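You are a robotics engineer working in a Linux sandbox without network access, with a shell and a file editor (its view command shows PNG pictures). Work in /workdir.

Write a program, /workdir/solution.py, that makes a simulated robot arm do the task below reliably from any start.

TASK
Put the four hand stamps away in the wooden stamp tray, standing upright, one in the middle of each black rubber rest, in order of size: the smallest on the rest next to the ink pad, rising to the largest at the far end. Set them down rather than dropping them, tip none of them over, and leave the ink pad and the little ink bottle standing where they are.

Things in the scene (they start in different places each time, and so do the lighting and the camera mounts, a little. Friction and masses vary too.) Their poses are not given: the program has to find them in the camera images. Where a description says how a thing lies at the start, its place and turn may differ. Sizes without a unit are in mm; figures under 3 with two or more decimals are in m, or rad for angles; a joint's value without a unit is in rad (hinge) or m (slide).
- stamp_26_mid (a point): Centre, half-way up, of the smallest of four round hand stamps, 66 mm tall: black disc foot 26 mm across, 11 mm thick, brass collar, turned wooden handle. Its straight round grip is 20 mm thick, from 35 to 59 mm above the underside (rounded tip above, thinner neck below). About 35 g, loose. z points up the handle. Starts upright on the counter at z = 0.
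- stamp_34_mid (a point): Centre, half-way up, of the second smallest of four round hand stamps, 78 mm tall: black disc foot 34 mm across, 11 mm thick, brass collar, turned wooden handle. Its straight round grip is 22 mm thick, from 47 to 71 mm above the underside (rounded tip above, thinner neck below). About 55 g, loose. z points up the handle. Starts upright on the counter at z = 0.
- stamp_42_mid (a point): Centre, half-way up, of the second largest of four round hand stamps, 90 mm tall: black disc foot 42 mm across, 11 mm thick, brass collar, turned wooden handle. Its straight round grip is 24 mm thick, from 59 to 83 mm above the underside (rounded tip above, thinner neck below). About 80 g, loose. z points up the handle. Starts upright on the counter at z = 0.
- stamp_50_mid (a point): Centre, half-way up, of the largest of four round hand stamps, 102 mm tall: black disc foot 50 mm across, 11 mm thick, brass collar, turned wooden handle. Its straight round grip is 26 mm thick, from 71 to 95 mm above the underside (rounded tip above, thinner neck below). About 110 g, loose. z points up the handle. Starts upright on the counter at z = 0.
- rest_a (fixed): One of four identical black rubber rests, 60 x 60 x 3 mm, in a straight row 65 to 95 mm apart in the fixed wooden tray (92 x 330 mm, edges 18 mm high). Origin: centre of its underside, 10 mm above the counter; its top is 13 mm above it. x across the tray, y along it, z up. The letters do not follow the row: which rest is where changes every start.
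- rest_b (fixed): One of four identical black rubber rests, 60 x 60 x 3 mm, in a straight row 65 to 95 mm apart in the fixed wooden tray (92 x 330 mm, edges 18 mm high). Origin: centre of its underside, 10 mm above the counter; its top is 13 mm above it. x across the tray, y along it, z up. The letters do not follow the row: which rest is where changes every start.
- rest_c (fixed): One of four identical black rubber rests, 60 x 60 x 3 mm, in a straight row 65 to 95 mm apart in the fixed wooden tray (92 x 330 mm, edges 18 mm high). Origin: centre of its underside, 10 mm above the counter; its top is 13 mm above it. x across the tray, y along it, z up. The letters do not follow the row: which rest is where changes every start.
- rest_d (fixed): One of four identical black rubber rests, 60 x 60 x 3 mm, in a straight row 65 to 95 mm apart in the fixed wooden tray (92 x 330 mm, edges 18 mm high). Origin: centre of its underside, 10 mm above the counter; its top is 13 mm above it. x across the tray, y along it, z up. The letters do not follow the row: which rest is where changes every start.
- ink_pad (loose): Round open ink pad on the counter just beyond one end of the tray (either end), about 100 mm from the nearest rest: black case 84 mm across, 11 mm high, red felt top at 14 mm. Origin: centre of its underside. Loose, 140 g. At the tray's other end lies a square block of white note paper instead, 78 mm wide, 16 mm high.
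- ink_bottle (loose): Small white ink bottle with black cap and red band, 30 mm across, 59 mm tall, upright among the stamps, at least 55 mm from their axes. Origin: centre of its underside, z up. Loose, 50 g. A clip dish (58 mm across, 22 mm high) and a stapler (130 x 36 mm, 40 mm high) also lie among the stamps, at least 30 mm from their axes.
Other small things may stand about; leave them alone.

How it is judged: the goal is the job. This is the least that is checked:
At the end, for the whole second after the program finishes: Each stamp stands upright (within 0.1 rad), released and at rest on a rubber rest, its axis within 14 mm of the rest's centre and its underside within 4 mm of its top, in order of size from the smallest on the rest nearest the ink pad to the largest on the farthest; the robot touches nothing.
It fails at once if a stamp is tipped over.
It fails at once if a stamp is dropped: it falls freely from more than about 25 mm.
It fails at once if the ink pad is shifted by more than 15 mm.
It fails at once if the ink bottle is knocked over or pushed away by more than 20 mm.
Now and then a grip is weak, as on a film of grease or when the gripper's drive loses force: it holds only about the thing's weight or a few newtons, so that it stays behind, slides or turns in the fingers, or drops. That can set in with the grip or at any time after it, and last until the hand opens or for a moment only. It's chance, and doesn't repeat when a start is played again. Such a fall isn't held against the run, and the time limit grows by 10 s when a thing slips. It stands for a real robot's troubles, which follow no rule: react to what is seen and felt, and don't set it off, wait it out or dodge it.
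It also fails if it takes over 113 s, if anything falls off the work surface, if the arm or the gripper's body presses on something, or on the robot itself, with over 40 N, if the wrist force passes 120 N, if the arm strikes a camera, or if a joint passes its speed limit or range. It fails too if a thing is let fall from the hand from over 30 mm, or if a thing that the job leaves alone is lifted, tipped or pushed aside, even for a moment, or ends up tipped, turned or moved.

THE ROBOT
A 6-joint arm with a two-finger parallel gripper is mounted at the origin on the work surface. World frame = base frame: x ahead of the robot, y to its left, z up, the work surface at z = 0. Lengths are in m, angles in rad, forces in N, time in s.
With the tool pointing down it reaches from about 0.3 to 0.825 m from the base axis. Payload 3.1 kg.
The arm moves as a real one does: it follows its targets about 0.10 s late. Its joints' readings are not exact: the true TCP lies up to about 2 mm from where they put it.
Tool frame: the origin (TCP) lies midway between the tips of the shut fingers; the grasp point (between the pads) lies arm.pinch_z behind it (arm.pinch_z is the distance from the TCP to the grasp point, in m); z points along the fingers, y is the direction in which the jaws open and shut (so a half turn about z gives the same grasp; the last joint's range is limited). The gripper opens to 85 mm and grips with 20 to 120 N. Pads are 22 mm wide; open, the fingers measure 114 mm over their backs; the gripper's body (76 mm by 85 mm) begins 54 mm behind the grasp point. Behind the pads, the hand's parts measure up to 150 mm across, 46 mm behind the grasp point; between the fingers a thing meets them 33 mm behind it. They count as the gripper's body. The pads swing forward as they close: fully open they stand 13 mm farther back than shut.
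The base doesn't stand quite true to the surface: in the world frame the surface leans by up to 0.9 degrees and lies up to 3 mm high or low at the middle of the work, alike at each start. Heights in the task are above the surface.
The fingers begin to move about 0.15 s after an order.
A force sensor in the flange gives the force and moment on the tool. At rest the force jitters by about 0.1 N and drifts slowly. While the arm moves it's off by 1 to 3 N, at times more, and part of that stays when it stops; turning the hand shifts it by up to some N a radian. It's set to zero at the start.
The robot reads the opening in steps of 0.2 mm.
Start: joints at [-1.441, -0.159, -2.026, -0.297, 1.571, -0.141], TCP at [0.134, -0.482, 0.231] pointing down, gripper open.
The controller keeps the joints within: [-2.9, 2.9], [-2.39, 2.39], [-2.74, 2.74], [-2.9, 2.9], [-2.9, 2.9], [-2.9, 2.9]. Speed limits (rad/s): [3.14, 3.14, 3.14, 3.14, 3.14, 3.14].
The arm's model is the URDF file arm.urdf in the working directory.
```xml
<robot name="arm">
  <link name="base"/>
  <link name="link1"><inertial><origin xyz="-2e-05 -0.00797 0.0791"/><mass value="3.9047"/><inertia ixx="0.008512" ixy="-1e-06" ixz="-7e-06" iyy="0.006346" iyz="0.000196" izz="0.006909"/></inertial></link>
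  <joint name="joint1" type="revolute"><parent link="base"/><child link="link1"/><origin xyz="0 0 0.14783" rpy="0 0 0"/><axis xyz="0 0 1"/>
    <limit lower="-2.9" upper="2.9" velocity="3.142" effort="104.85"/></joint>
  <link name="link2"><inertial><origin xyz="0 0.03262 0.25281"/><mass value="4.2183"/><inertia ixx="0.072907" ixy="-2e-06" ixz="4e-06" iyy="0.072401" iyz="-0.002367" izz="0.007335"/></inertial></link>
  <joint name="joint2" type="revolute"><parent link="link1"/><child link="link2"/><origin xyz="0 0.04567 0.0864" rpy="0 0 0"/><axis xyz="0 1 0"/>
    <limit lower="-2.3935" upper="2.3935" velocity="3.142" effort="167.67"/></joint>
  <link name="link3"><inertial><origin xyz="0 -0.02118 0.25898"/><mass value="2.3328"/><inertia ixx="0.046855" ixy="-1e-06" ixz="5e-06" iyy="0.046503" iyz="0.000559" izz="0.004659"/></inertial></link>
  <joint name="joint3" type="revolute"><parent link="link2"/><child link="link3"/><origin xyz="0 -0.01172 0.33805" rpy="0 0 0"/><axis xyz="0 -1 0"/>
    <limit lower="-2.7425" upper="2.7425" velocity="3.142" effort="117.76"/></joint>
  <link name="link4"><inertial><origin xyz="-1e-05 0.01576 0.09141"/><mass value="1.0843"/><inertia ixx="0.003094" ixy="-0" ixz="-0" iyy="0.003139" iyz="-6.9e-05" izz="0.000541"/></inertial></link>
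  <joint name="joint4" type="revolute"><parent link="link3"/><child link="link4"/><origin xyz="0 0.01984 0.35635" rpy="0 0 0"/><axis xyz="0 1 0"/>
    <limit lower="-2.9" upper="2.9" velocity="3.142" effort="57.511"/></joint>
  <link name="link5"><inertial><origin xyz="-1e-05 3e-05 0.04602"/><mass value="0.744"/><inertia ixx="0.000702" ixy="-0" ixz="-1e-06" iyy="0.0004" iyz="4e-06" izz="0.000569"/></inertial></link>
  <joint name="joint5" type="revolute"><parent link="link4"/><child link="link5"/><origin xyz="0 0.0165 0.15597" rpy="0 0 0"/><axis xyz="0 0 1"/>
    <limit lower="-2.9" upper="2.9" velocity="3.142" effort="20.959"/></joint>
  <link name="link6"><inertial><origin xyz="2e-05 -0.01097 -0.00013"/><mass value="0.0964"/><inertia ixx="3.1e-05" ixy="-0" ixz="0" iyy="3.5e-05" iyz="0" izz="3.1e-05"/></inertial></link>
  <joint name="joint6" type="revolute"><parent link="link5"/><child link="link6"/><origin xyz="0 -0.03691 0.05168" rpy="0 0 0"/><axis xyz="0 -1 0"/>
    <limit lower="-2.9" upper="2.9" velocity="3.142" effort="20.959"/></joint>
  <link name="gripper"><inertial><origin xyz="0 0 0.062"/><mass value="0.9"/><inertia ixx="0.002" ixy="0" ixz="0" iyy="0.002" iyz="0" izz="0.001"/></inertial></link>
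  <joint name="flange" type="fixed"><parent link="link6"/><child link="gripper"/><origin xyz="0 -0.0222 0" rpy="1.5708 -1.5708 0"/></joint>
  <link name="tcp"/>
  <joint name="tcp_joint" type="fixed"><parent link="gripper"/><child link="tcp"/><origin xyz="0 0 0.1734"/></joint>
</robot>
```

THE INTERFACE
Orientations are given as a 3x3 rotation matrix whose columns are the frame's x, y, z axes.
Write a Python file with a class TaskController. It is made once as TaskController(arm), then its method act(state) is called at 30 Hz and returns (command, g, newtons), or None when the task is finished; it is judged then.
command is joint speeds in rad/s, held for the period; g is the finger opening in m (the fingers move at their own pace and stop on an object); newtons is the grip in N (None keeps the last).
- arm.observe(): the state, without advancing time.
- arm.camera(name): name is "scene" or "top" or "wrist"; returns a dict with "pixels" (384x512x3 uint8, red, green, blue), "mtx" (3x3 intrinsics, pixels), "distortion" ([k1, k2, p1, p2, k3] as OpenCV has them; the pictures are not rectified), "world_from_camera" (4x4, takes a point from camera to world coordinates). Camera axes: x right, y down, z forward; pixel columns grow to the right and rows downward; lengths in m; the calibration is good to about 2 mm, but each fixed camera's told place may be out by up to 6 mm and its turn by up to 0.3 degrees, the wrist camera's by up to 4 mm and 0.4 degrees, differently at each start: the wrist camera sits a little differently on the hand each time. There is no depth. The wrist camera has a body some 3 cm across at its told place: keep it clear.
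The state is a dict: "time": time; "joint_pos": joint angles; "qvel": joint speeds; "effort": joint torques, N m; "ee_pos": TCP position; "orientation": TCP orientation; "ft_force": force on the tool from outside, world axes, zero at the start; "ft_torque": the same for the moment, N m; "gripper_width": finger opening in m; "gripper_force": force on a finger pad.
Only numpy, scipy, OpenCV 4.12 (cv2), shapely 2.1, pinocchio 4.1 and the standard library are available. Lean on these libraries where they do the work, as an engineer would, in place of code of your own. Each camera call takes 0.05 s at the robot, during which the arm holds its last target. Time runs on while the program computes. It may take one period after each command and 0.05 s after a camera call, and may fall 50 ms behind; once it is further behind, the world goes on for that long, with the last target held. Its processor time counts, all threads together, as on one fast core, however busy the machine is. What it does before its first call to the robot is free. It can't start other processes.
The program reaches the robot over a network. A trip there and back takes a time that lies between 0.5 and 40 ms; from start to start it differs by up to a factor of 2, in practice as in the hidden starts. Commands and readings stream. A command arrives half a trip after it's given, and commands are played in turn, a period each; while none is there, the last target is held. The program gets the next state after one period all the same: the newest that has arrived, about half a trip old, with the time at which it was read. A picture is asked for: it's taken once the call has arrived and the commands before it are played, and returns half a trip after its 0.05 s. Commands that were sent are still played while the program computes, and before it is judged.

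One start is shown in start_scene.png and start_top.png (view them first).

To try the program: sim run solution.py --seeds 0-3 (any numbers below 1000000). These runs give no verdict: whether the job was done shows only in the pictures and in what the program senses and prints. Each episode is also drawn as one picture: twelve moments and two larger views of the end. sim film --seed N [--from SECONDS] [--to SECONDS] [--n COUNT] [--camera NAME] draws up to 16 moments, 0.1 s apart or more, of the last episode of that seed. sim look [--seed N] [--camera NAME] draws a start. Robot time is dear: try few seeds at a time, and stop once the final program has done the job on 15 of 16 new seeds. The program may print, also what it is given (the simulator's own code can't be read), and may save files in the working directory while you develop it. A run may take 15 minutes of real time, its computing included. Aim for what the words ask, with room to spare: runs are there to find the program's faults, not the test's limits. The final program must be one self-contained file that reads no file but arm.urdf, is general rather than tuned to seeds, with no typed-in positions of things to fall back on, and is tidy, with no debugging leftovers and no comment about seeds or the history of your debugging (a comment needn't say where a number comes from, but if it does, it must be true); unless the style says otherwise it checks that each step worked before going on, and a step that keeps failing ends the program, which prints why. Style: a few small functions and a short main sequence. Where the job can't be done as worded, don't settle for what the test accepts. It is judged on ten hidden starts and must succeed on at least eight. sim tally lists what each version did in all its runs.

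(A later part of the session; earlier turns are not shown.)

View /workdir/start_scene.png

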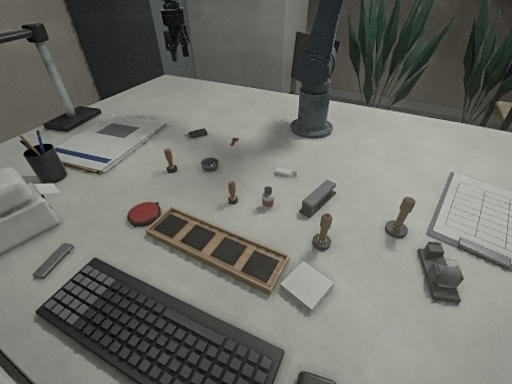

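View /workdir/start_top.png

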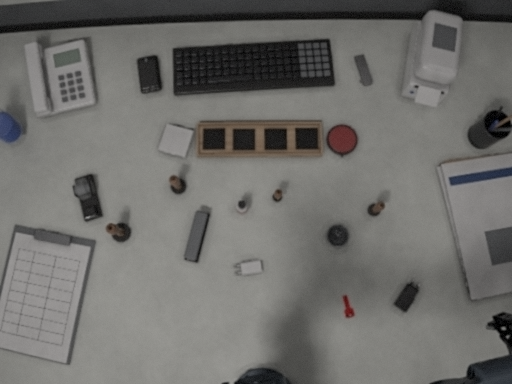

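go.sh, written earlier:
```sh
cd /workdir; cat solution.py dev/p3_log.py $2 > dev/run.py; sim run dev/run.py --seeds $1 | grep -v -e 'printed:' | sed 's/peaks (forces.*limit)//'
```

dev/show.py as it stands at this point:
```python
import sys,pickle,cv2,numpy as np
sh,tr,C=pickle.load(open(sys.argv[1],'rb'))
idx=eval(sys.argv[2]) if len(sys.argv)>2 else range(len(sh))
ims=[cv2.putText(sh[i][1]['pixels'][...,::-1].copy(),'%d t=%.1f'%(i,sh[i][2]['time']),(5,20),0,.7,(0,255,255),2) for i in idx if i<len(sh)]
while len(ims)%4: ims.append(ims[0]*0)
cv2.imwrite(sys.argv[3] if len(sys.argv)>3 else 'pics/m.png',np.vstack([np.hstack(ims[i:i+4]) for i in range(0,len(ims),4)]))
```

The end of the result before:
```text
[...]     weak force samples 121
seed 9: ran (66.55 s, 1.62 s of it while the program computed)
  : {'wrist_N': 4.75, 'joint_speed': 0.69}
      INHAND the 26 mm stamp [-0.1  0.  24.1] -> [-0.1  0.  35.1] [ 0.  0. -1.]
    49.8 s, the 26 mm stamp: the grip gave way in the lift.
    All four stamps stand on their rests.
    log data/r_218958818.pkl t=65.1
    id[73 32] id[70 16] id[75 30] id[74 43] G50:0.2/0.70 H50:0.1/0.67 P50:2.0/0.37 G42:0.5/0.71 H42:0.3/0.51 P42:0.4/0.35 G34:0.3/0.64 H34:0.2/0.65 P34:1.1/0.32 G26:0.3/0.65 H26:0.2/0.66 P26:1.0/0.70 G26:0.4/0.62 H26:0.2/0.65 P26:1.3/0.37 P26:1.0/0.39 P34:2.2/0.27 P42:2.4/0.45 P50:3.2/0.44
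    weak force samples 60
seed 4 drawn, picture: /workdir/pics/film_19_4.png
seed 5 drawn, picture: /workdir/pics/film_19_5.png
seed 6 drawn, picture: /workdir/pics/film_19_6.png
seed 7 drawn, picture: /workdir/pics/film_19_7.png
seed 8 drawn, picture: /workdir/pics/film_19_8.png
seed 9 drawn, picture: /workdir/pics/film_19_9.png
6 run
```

```bash
cd /workdir; cat > dev/ends.py <<'E'
import sys,cv2,numpy as np
ims=[cv2.putText(cv2.resize(cv2.imread(f)[675:],None,fx=.75,fy=.75,interpolation=cv2.INTER_AREA),f[5:-4],(200,20),0,.7,(0,255,255),2) for f in sys.argv[1:]]
if len(ims)%2: ims.append(ims[0]*0)
cv2.imwrite('pics/m.png',np.vstack([np.hstack(ims[i:i+2]) for i in range(0,len(ims),2)]))
E
python dev/ends.py pics/film_19_*.png; sh dev/go.sh 10-13 dev/p4_drop.py
```

View /workdir/pics/m.png

```text
seed 10: ran (97.64 s, 1.84 s of it while the program computed)
  : {'wrist_N': 15.76, 'joint_speed': 0.69}
      FORCED DROP t=39.3 [328.4 288.7 173.6]
    39.9 s, the 34 mm stamp: it slipped out of the fingers.
      anywhere (array([351.9, 345. ,  12.9]), array([ 0.44,  0.9 , -0.07]), np.float64(0.54))
      stand_up t=43.4 [379.1 396.7  14.7] [ 0.43  0.9  -0.08] clearing [ 333.2 -160.9    0. ]
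      stand_up t=57.8 [ 332.9 -160.1   12. ] [ 0.42  0.91 -0.09] clearing [ 333.2 -160.9    0. ]
    All four stamps stand on their rests.
    log data/r_219104301.pkl t=96.2
    id[80 38] id[89 21] id[81 51] id[83 35] G50:0.5/0.88 H50:0.3/0.69 P50:0.2/0.68 G42:0.7/0.81 H42:0.3/0.63 P42:0.8/0.45 G34:0.3/0.78 H34:0.3/0.79 P34:None P34:0.8/0.60 P34:2.5/0.80 G34:0.7/0.82 H34:0.4/0.78 P34:0.9/0.50 G26:0.4/0.84 H26:0.1/0.83 P26:0.6/0.55 P26:1.9/0.52 P34:1.2/0.71 P42:0.8/0.50 P50:1.4/0.46
    weak force samples 10
seed 11: stopped at 79.48 s: the arm or the gripper's body pressed on something with over 40 N (gripper body on stamp_50_c4) (79.48 s, 5.17 s of it while the program computed)
  : {'wrist_N': 36.73, 'joint_speed': 0.7}
      INHAND the 42 mm stamp [-0.4  0.  50. ] -> [-0.4  0.  54. ] [ 0.  0. -1.]
      FORCED DROP t=50.2 [519.9 -24.2 167.8]
    50.8 s, the 26 mm stamp: it slipped out of the fingers.
      anywhere (array([659.7, 150.7,  11.7]), array([-0.99,  0.13, -0.07]), np.float64(0.33))
      stand_up t=54.5 [614.1 159.   11.2] [-0.98  0.15 -0.11] clearing [267.3 336.8   0. ]
    59.2 s, the 26 mm stamp: the fingers have no hold on it.
      anywhere (array([647.2, 142.5,   1.2]), array([-0.,  0.,  1.]), np.float64(0.37))
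      anywhere (array([597.6, 101. ,  16.8]), array([ 0.75,  0.66, -0.05]), np.float64(0.48))
      anywhere (array([602.6, 107. ,  20.3]), array([ 0.73,  0.68, -0.09]), np.float64(0.42))
      anywhere (array([ 550.2, -123. ,   16. ]), array([ 0.04,  1.  , -0.08]), np.float64(0.35))
      anywhere (array([ 602.9, -146.2,   13.7]), array([-0.99, -0.03, -0.11]), np.float64(0.41))
      stand_up t=76.5 [ 556.8 -148.3    8.1] [-0.99  0.03 -0.15] clearing [267.3 336.8   0. ]
seed 12: ran (69.04 s, 1.22 s of it while the program computed)
  : {'wrist_N': 25.23, 'joint_speed': 0.69}
      FORCED DROP t=28.8 [644.5   6.  207.4]
    29.4 s, the 42 mm stamp: it slipped out of the fingers.
      anywhere (array([607.4,  -5.9,  25.6]), array([-0.97, -0.11, -0.2 ]), np.float64(0.65))
      stand_up t=33.7 [541.5 -13.4  17.4] [-0.96 -0.08 -0.27] clearing [ 486.9 -333.1    0. ]
    37.8 s, the 42 mm stamp: the fingers have no hold on it.
      stand_up t=39.8 [542.3 -13.5  18.5] [-0.94 -0.09 -0.32] clearing [ 486.9 -333.1    0. ]
    43.4 s, the 42 mm stamp: the fingers have no hold on it.
      stand_up t=45.3 [542.4 -13.5  19.2] [-0.94 -0.09 -0.32] clearing [ 486.9 -333.1    0. ]
    49.0 s, the 42 mm stamp: the fingers have no hold on it.
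      stand_up t=51.0 [542.5 -13.5  19.6] [-0.94 -0.09 -0.32] clearing [ 486.9 -333.1    0. ]
    54.6 s, the 42 mm stamp: the fingers have no hold on it.
      stand_up t=56.5 [542.4 -13.6  19.8] [-0.94 -0.09 -0.32] clearing [ 486.9 -333.1    0. ]
    60.2 s, the 42 mm stamp: the fingers have no hold on it.
      stand_up t=62.1 [542.5 -13.6  20. ] [-0.94 -0.09 -0.32] clearing [ 486.9 -333.1    0. ]
    65.7 s, the 42 mm stamp: the fingers have no hold on it.
    Stopped: the 42 mm stamp could not be put away in 7 attempts.
    log data/r_219075216.pkl t=67.7
    id[91 21] id[88 37] id[84 38] id[89 35] G50:0.3/0.95 H50:0.5/0.71 P50:0.4/0.77 G42:0.7/0.89 H42:0.3/0.76 P42:None P42:0.2/0.82 P42:0.1/0.82 P42:0.1/0.81 P42:0.1/0.81 P42:0.0/0.82 P42:0.1/0.82
    weak force samples 16
seed 13: ran (87.27 s, 4.42 s of it while the program computed)
  : {'wrist_N': 48.92, 'joint_speed': 0.68}
      FORCED DROP t=29.6 [604.2 104.8 209.4]
    30.1 s, the 42 mm stamp: it slipped out of the fingers.
      anywhere (array([ 665.8, -102.8,   30.4]), array([-0.96,  0.2 , -0.21]), np.float64(0.3))
      stand_up t=34.0 [597.8 -91.4  17. ] [-0.95  0.21 -0.23] clearing [278.6 211.8   0. ]
    38.7 s, the 42 mm stamp: the fingers have no hold on it.
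      anywhere (array([ 666.6, -101.7,   23.9]), array([-0.98,  0.15, -0.15]), np.float64(0.27))
      stand_up t=42.5 [597.7 -90.   13.5] [-0.97  0.16 -0.15] clearing [278.6 211.8   0. ]
    47.1 s, the 42 mm stamp: the fingers have no hold on it.
      anywhere (array([ 647. , -182.5,   25.7]), array([-0.97,  0.19, -0.16]), np.float64(0.41))
      stand_up t=51.4 [ 577.9 -168.8   14.4] [-0.96  0.18 -0.23] clearing [278.6 211.8   0. ]
    55.9 s, the 42 mm stamp: the fingers have no hold on it.
      anywhere (array([ 646.7, -189.3,   22.2]), array([-0.95,  0.3 , -0.08]), np.float64(0.34))
      stand_up t=59.8 [ 579.4 -168.1   18.3] [-0.95  0.29 -0.06] clearing [278.6 211.8   0. ]
    64.7 s, the 42 mm stamp: the fingers have no hold on it.
      anywhere (array([ 666.2, -103.3,   26.9]), array([-0.96,  0.2 , -0.18]), np.float64(0.32))
      stand_up t=68.5 [598.  -89.2  15.2] [-0.96  0.22 -0.19] clearing [278.6 211.8   0. ]
    73.2 s, the 42 mm stamp: the fingers have no hold on it.
      anywhere (array([ 666.8, -101.2,   25.4]), array([-0.97,  0.16, -0.16]), np.float64(0.3))
      stand_up t=77.2 [597.6 -90.5  14.6] [-0.98  0.16 -0.15] clearing [278.6 211.8   0. ]
    81.8 s, the 42 mm stamp: the fingers have no hold on it.
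      anywhere (array([ 646.9, -182.8,   26.2]), array([-0.97,  0.19, -0.17]), np.float64(0.39))
    Stopped: the 42 mm stamp could not be put away in 7 attempts.
    log data/r_219093914.pkl t=85.9
    id[84 38] id[88 33] id[84 35] id[84 18] G50:0.4/0.77 H50:0.2/0.61 P50:2.5/0.41 G42:0.7/0.78 H42:0.1/0.51 P42:None P42:None P42:None P42:None P42:None P42:None P42:None
    weak force samples 16
seed 10 drawn, picture: /workdir/pics/film_23_10.png
seed 11 drawn, picture: /workdir/pics/film_23_11.png
seed 12 drawn, picture: /workdir/pics/film_23_12.png
seed 13 drawn, picture: /workdir/pics/film_23_13.png
4 run
```

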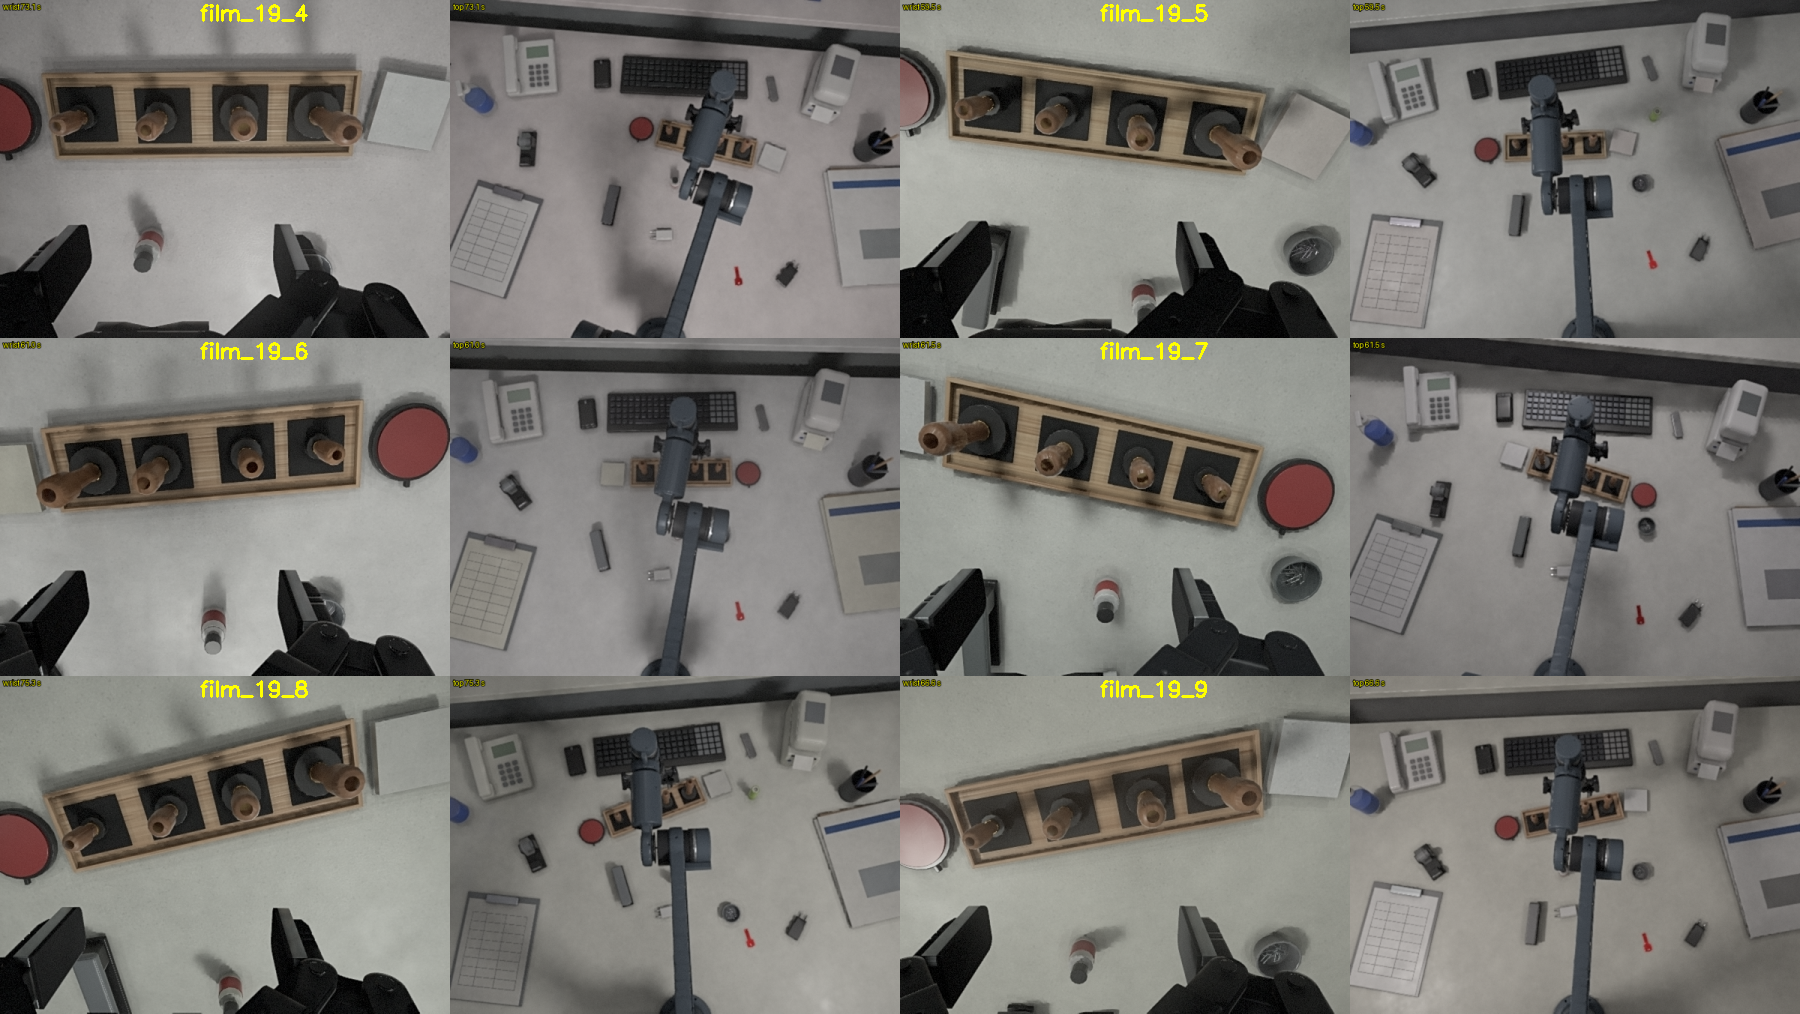

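```bash
cd /workdir; python - <<'E'
import pickle
for f in ('219075216','219093914'):
    sh,tr,C=pickle.load(open(f'data/r_{f}.pkl','rb'));print([(i,round(s[2]['time'],1)) for i,s in enumerate(sh)])
    for s,p,g in tr[::3]:
        if 35<s['time']<39: print('%.1f'%s['time'],(p[:3]*1e3).round(),s['ft_force'].round(1),round(s['gripper_width']*1e3,1),round(s['gripper_force']))
E
python dev/show.py data/r_219075216.pkl "range(17,21)" pics/m0.png; python dev/show.py data/r_219093914.pkl "range(17,25)" pics/m1.png; python -c "
import cv2,numpy as np;cv2.imwrite('pics/m.png',np.vstack([cv2.imread('pics/m0.png'),cv2.imread('pics/m1.png')]))"; sim film --seed 13 --from 29.4 --to 33 --n 8;  sim film --seed 11 --from 50 --to 79 --n 12 --camera top
```

View /workdir/pics/m.png

View /workdir/pics/film_23_11.png

View /workdir/pics/film_23_13.png

```text
[(0, 0.0), (1, 0.0), (2, 1.9), (3, 3.6), (4, 5.2), (5, 7.0), (6, 8.3), (7, 9.2), (8, 10.5), (9, 11.8), (10, 13.0), (11, 14.2), (12, 17.9), (13, 21.1), (14, 23.8), (15, 25.1), (16, 26.2), (17, 31.8), (18, 33.7), (19, 39.8), (20, 45.3), (21, 51.0), (22, 56.5), (23, 62.1), (24, 67.7)]
35.1 [541. -13.  85.] [ 1.1 -1.5 -0.1] 46.0 0
35.2 [541. -13.  73.] [ 0.3 -1.1 -0.6] 46.0 0
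35.3 [541. -13.  68.] [-0.2 -1.8 -0.4] 46.0 0
35.4 [541. -13.  67.] [-1.4  0.3 11.8] 46.0 6
35.5 [541. -13.  67.] [-2.   0.7 12.3] 46.0 6
35.6 [541. -13.  67.] [-1.8  1.1 11.7] 46.0 6
35.7 [541. -13.  67.] [-1.7  0.8 11.9] 46.0 6
35.8 [541. -13.  63.] [-2.   0.8 14.5] 46.0 7
35.9 [541. -13.  60.] [-3.9  2.8 24. ] 46.0 12
36.0 [541. -13.  60.] [-3.1  2.6 25. ] 46.0 12
36.1 [541. -13.  60.] [-2.9  2.2 25.5] 46.0 13
36.2 [541. -13.  64.] [-2.5  2.7 25.6] 46.0 12
36.3 [541. -13.  70.] [-1.   1.8 20.8] 46.0 10
36.4 [541. -13.  71.] [-1.4  1.  13.4] 46.0 6
36.5 [541. -13.  74.] [-0.9  1.  11. ] 46.0 6
36.6 [541. -13.  75.] [ 2.  -0.8  4.4] 46.0 2
36.7 [541. -13.  75.] [ 2.3 -0.5  4.4] 46.0 2
36.8 [541. -13.  75.] [ 2.  -0.7  3.7] 46.0 2
36.9 [541. -13.  75.] [ 1.5 -1.1  0.9] 46.0 0
37.0 [541. -13.  75.] [ 1.  -1.3 -0.2] 46.0 0
37.1 [541. -13.  75.] [ 0.8 -0.9  0.7] 46.0 0
37.2 [541. -13.  75.] [ 1.  -1.1  0.2] 46.0 0
37.3 [541. -13.  75.] [ 0.8 -1.1  0.1] 46.0 0
37.4 [541. -13.  75.] [ 1.  -1.2  0.4] 46.0 0
37.5 [541. -13.  75.] [ 1. -1. -0.] 34.0 0
37.6 [541. -13.  75.] [ 0.8 -1.3  0.2] 19.0 0
37.7 [541. -13.  75.] [ 0.7 -1.3  0.7] 4.0 0
37.8 [541. -13.  75.] [ 0.7 -1.3  0.3] 0.0 0
37.9 [541. -13.  75.] [ 1.  -1.1  0.6] 0.0 0
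38.0 [541. -13.  75.] [ 0.8 -1.3  0.3] 0.0 0
38.1 [541. -13.  75.] [ 1.1 -1.1  0.4] 12.0 0
38.2 [541. -13.  75.] [ 0.7 -1.5  0.5] 27.1 0
38.3 [541. -13.  75.] [ 0.8 -1.3  0.6] 41.9 0
38.4 [541. -13.  75.] [ 0.4 -1.5  0.4] 46.0 0
38.5 [541. -13.  76.] [ 0.6 -1.6  0.2] 46.0 0
38.6 [541. -13.  83.] [ 0.7 -1.2 -0.3] 46.0 0
38.7 [541. -13.  99.] [ 0.7 -1.1 -1.4] 46.0 0
38.8 [541. -13. 120.] [ 1.1 -2.  -1.4] 46.0 0
38.9 [541. -13. 138.] [-0.2 -1.5 -0.1] 46.0 0
[(0, 0.0), (1, 0.0), (2, 2.1), (3, 3.8), (4, 5.4), (5, 6.9), (6, 8.0), (7, 8.9), (8, 10.2), (9, 12.2), (10, 13.6), (11, 14.8), (12, 18.0), (13, 21.3), (14, 24.5), (15, 25.8), (16, 26.9), (17, 32.2), (18, 34.0), (19, 40.8), (20, 42.5), (21, 49.2), (22, 51.4), (23, 58.1), (24, 59.8), (25, 66.9), (26, 68.5), (27, 75.4), (28, 77.2), (29, 84.0), (30, 85.9)]
35.1 [598. -91. 149.] [ 1.7 -2.5 -0.1] 46.0 0
35.2 [598. -91. 141.] [ 1.3 -2.9  0.6] 46.0 0
35.3 [598. -91. 127.] [ 1.8 -2.6  1.5] 46.0 0
35.4 [598. -91. 109.] [ 1.4 -2.1  0.7] 46.0 0
35.5 [598. -91.  90.] [ 1.4 -2.4  0.5] 46.0 0
35.6 [598. -91.  76.] [ 1.5 -2.1  0.6] 46.0 0
35.7 [598. -91.  68.] [ 0.4 -3.  -0.4] 46.0 0
35.8 [598. -91.  67.] [ 1.8 -2.5 -0.3] 46.0 0
35.9 [598. -91.  67.] [ 1.5 -2.6  0.4] 46.0 0
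36.0 [598. -91.  67.] [ 1.5 -3.   0.4] 46.0 0
36.1 [598. -91.  67.] [ 1.6 -3.  -0. ] 46.0 0
36.2 [598. -91.  64.] [ 1.7 -2.5  0.2] 46.0 0
36.3 [598. -91.  59.] [ 1.  -2.4  0.7] 46.0 0
36.4 [598. -91.  52.] [ 1.1 -2.   0.4] 46.0 0
36.5 [598. -91.  42.] [ 1.7 -2.1  0. ] 46.0 0
36.6 [598. -91.  33.] [ 1.5 -2.1  0. ] 46.0 0
36.7 [598. -91.  24.] [ 1.7 -1.9  0.3] 46.0 0
36.8 [598. -91.  17.] [ 1.9 -1.7  0.4] 46.0 0
36.9 [598. -91.  13.] [ 1.7 -2.2 -0.6] 46.0 0
37.0 [598. -91.  11.] [ 0.9 -1.8  0. ] 46.0 0
37.1 [598. -91.  11.] [-2.9 -2.1  8. ] 46.0 4
37.2 [598. -91.  11.] [-5.8 -1.3  8.2] 46.0 4
37.3 [598. -91.  11.] [-5.6 -1.9  8.2] 46.0 4
37.4 [598. -91.  12.] [-5.5 -1.5  8. ] 46.0 4
37.5 [598. -91.  14.] [-5.8 -1.6  8.3] 46.0 4
37.6 [598. -91.  16.] [-1.9 -2.   4.6] 46.0 2
37.7 [598. -91.  16.] [ 1.1 -2.4  0.3] 46.0 0
37.8 [598. -91.  16.] [ 0.7 -2.3 -0.3] 46.0 0
37.9 [598. -91.  16.] [ 0.6 -2.4 -0.5] 46.0 0
38.0 [598. -91.  16.] [ 1.5 -2.  -0.5] 46.0 0
38.1 [598. -91.  16.] [ 1.  -2.4 -0.1] 46.0 0
38.2 [598. -91.  16.] [ 1.1 -2.2 -0.6] 46.0 0
38.3 [598. -91.  16.] [ 1.3 -2.3 -0.7] 38.9 0
38.4 [598. -91.  16.] [ 1.3 -2.2 -0.9] 23.9 0
38.5 [598. -91.  16.] [ 1.  -2.7 -0.6] 8.9 0
38.6 [598. -91.  16.] [ 1.5 -2.1 -1. ] 0.0 0
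38.7 [598. -91.  16.] [ 1.4 -2.2 -0.3] 0.0 0
38.8 [598. -91.  16.] [ 1.5 -2.3 -0.8] 0.0 0
38.9 [598. -91.  16.] [ 1.5 -2.5 -0.4] 7.1 0
39.0 [598. -91.  16.] [ 1.7 -2.5 -0.5] 22.1 0
picture: /workdir/pics/part_1_13.png
picture: /workdir/pics/part_2_11.png
```

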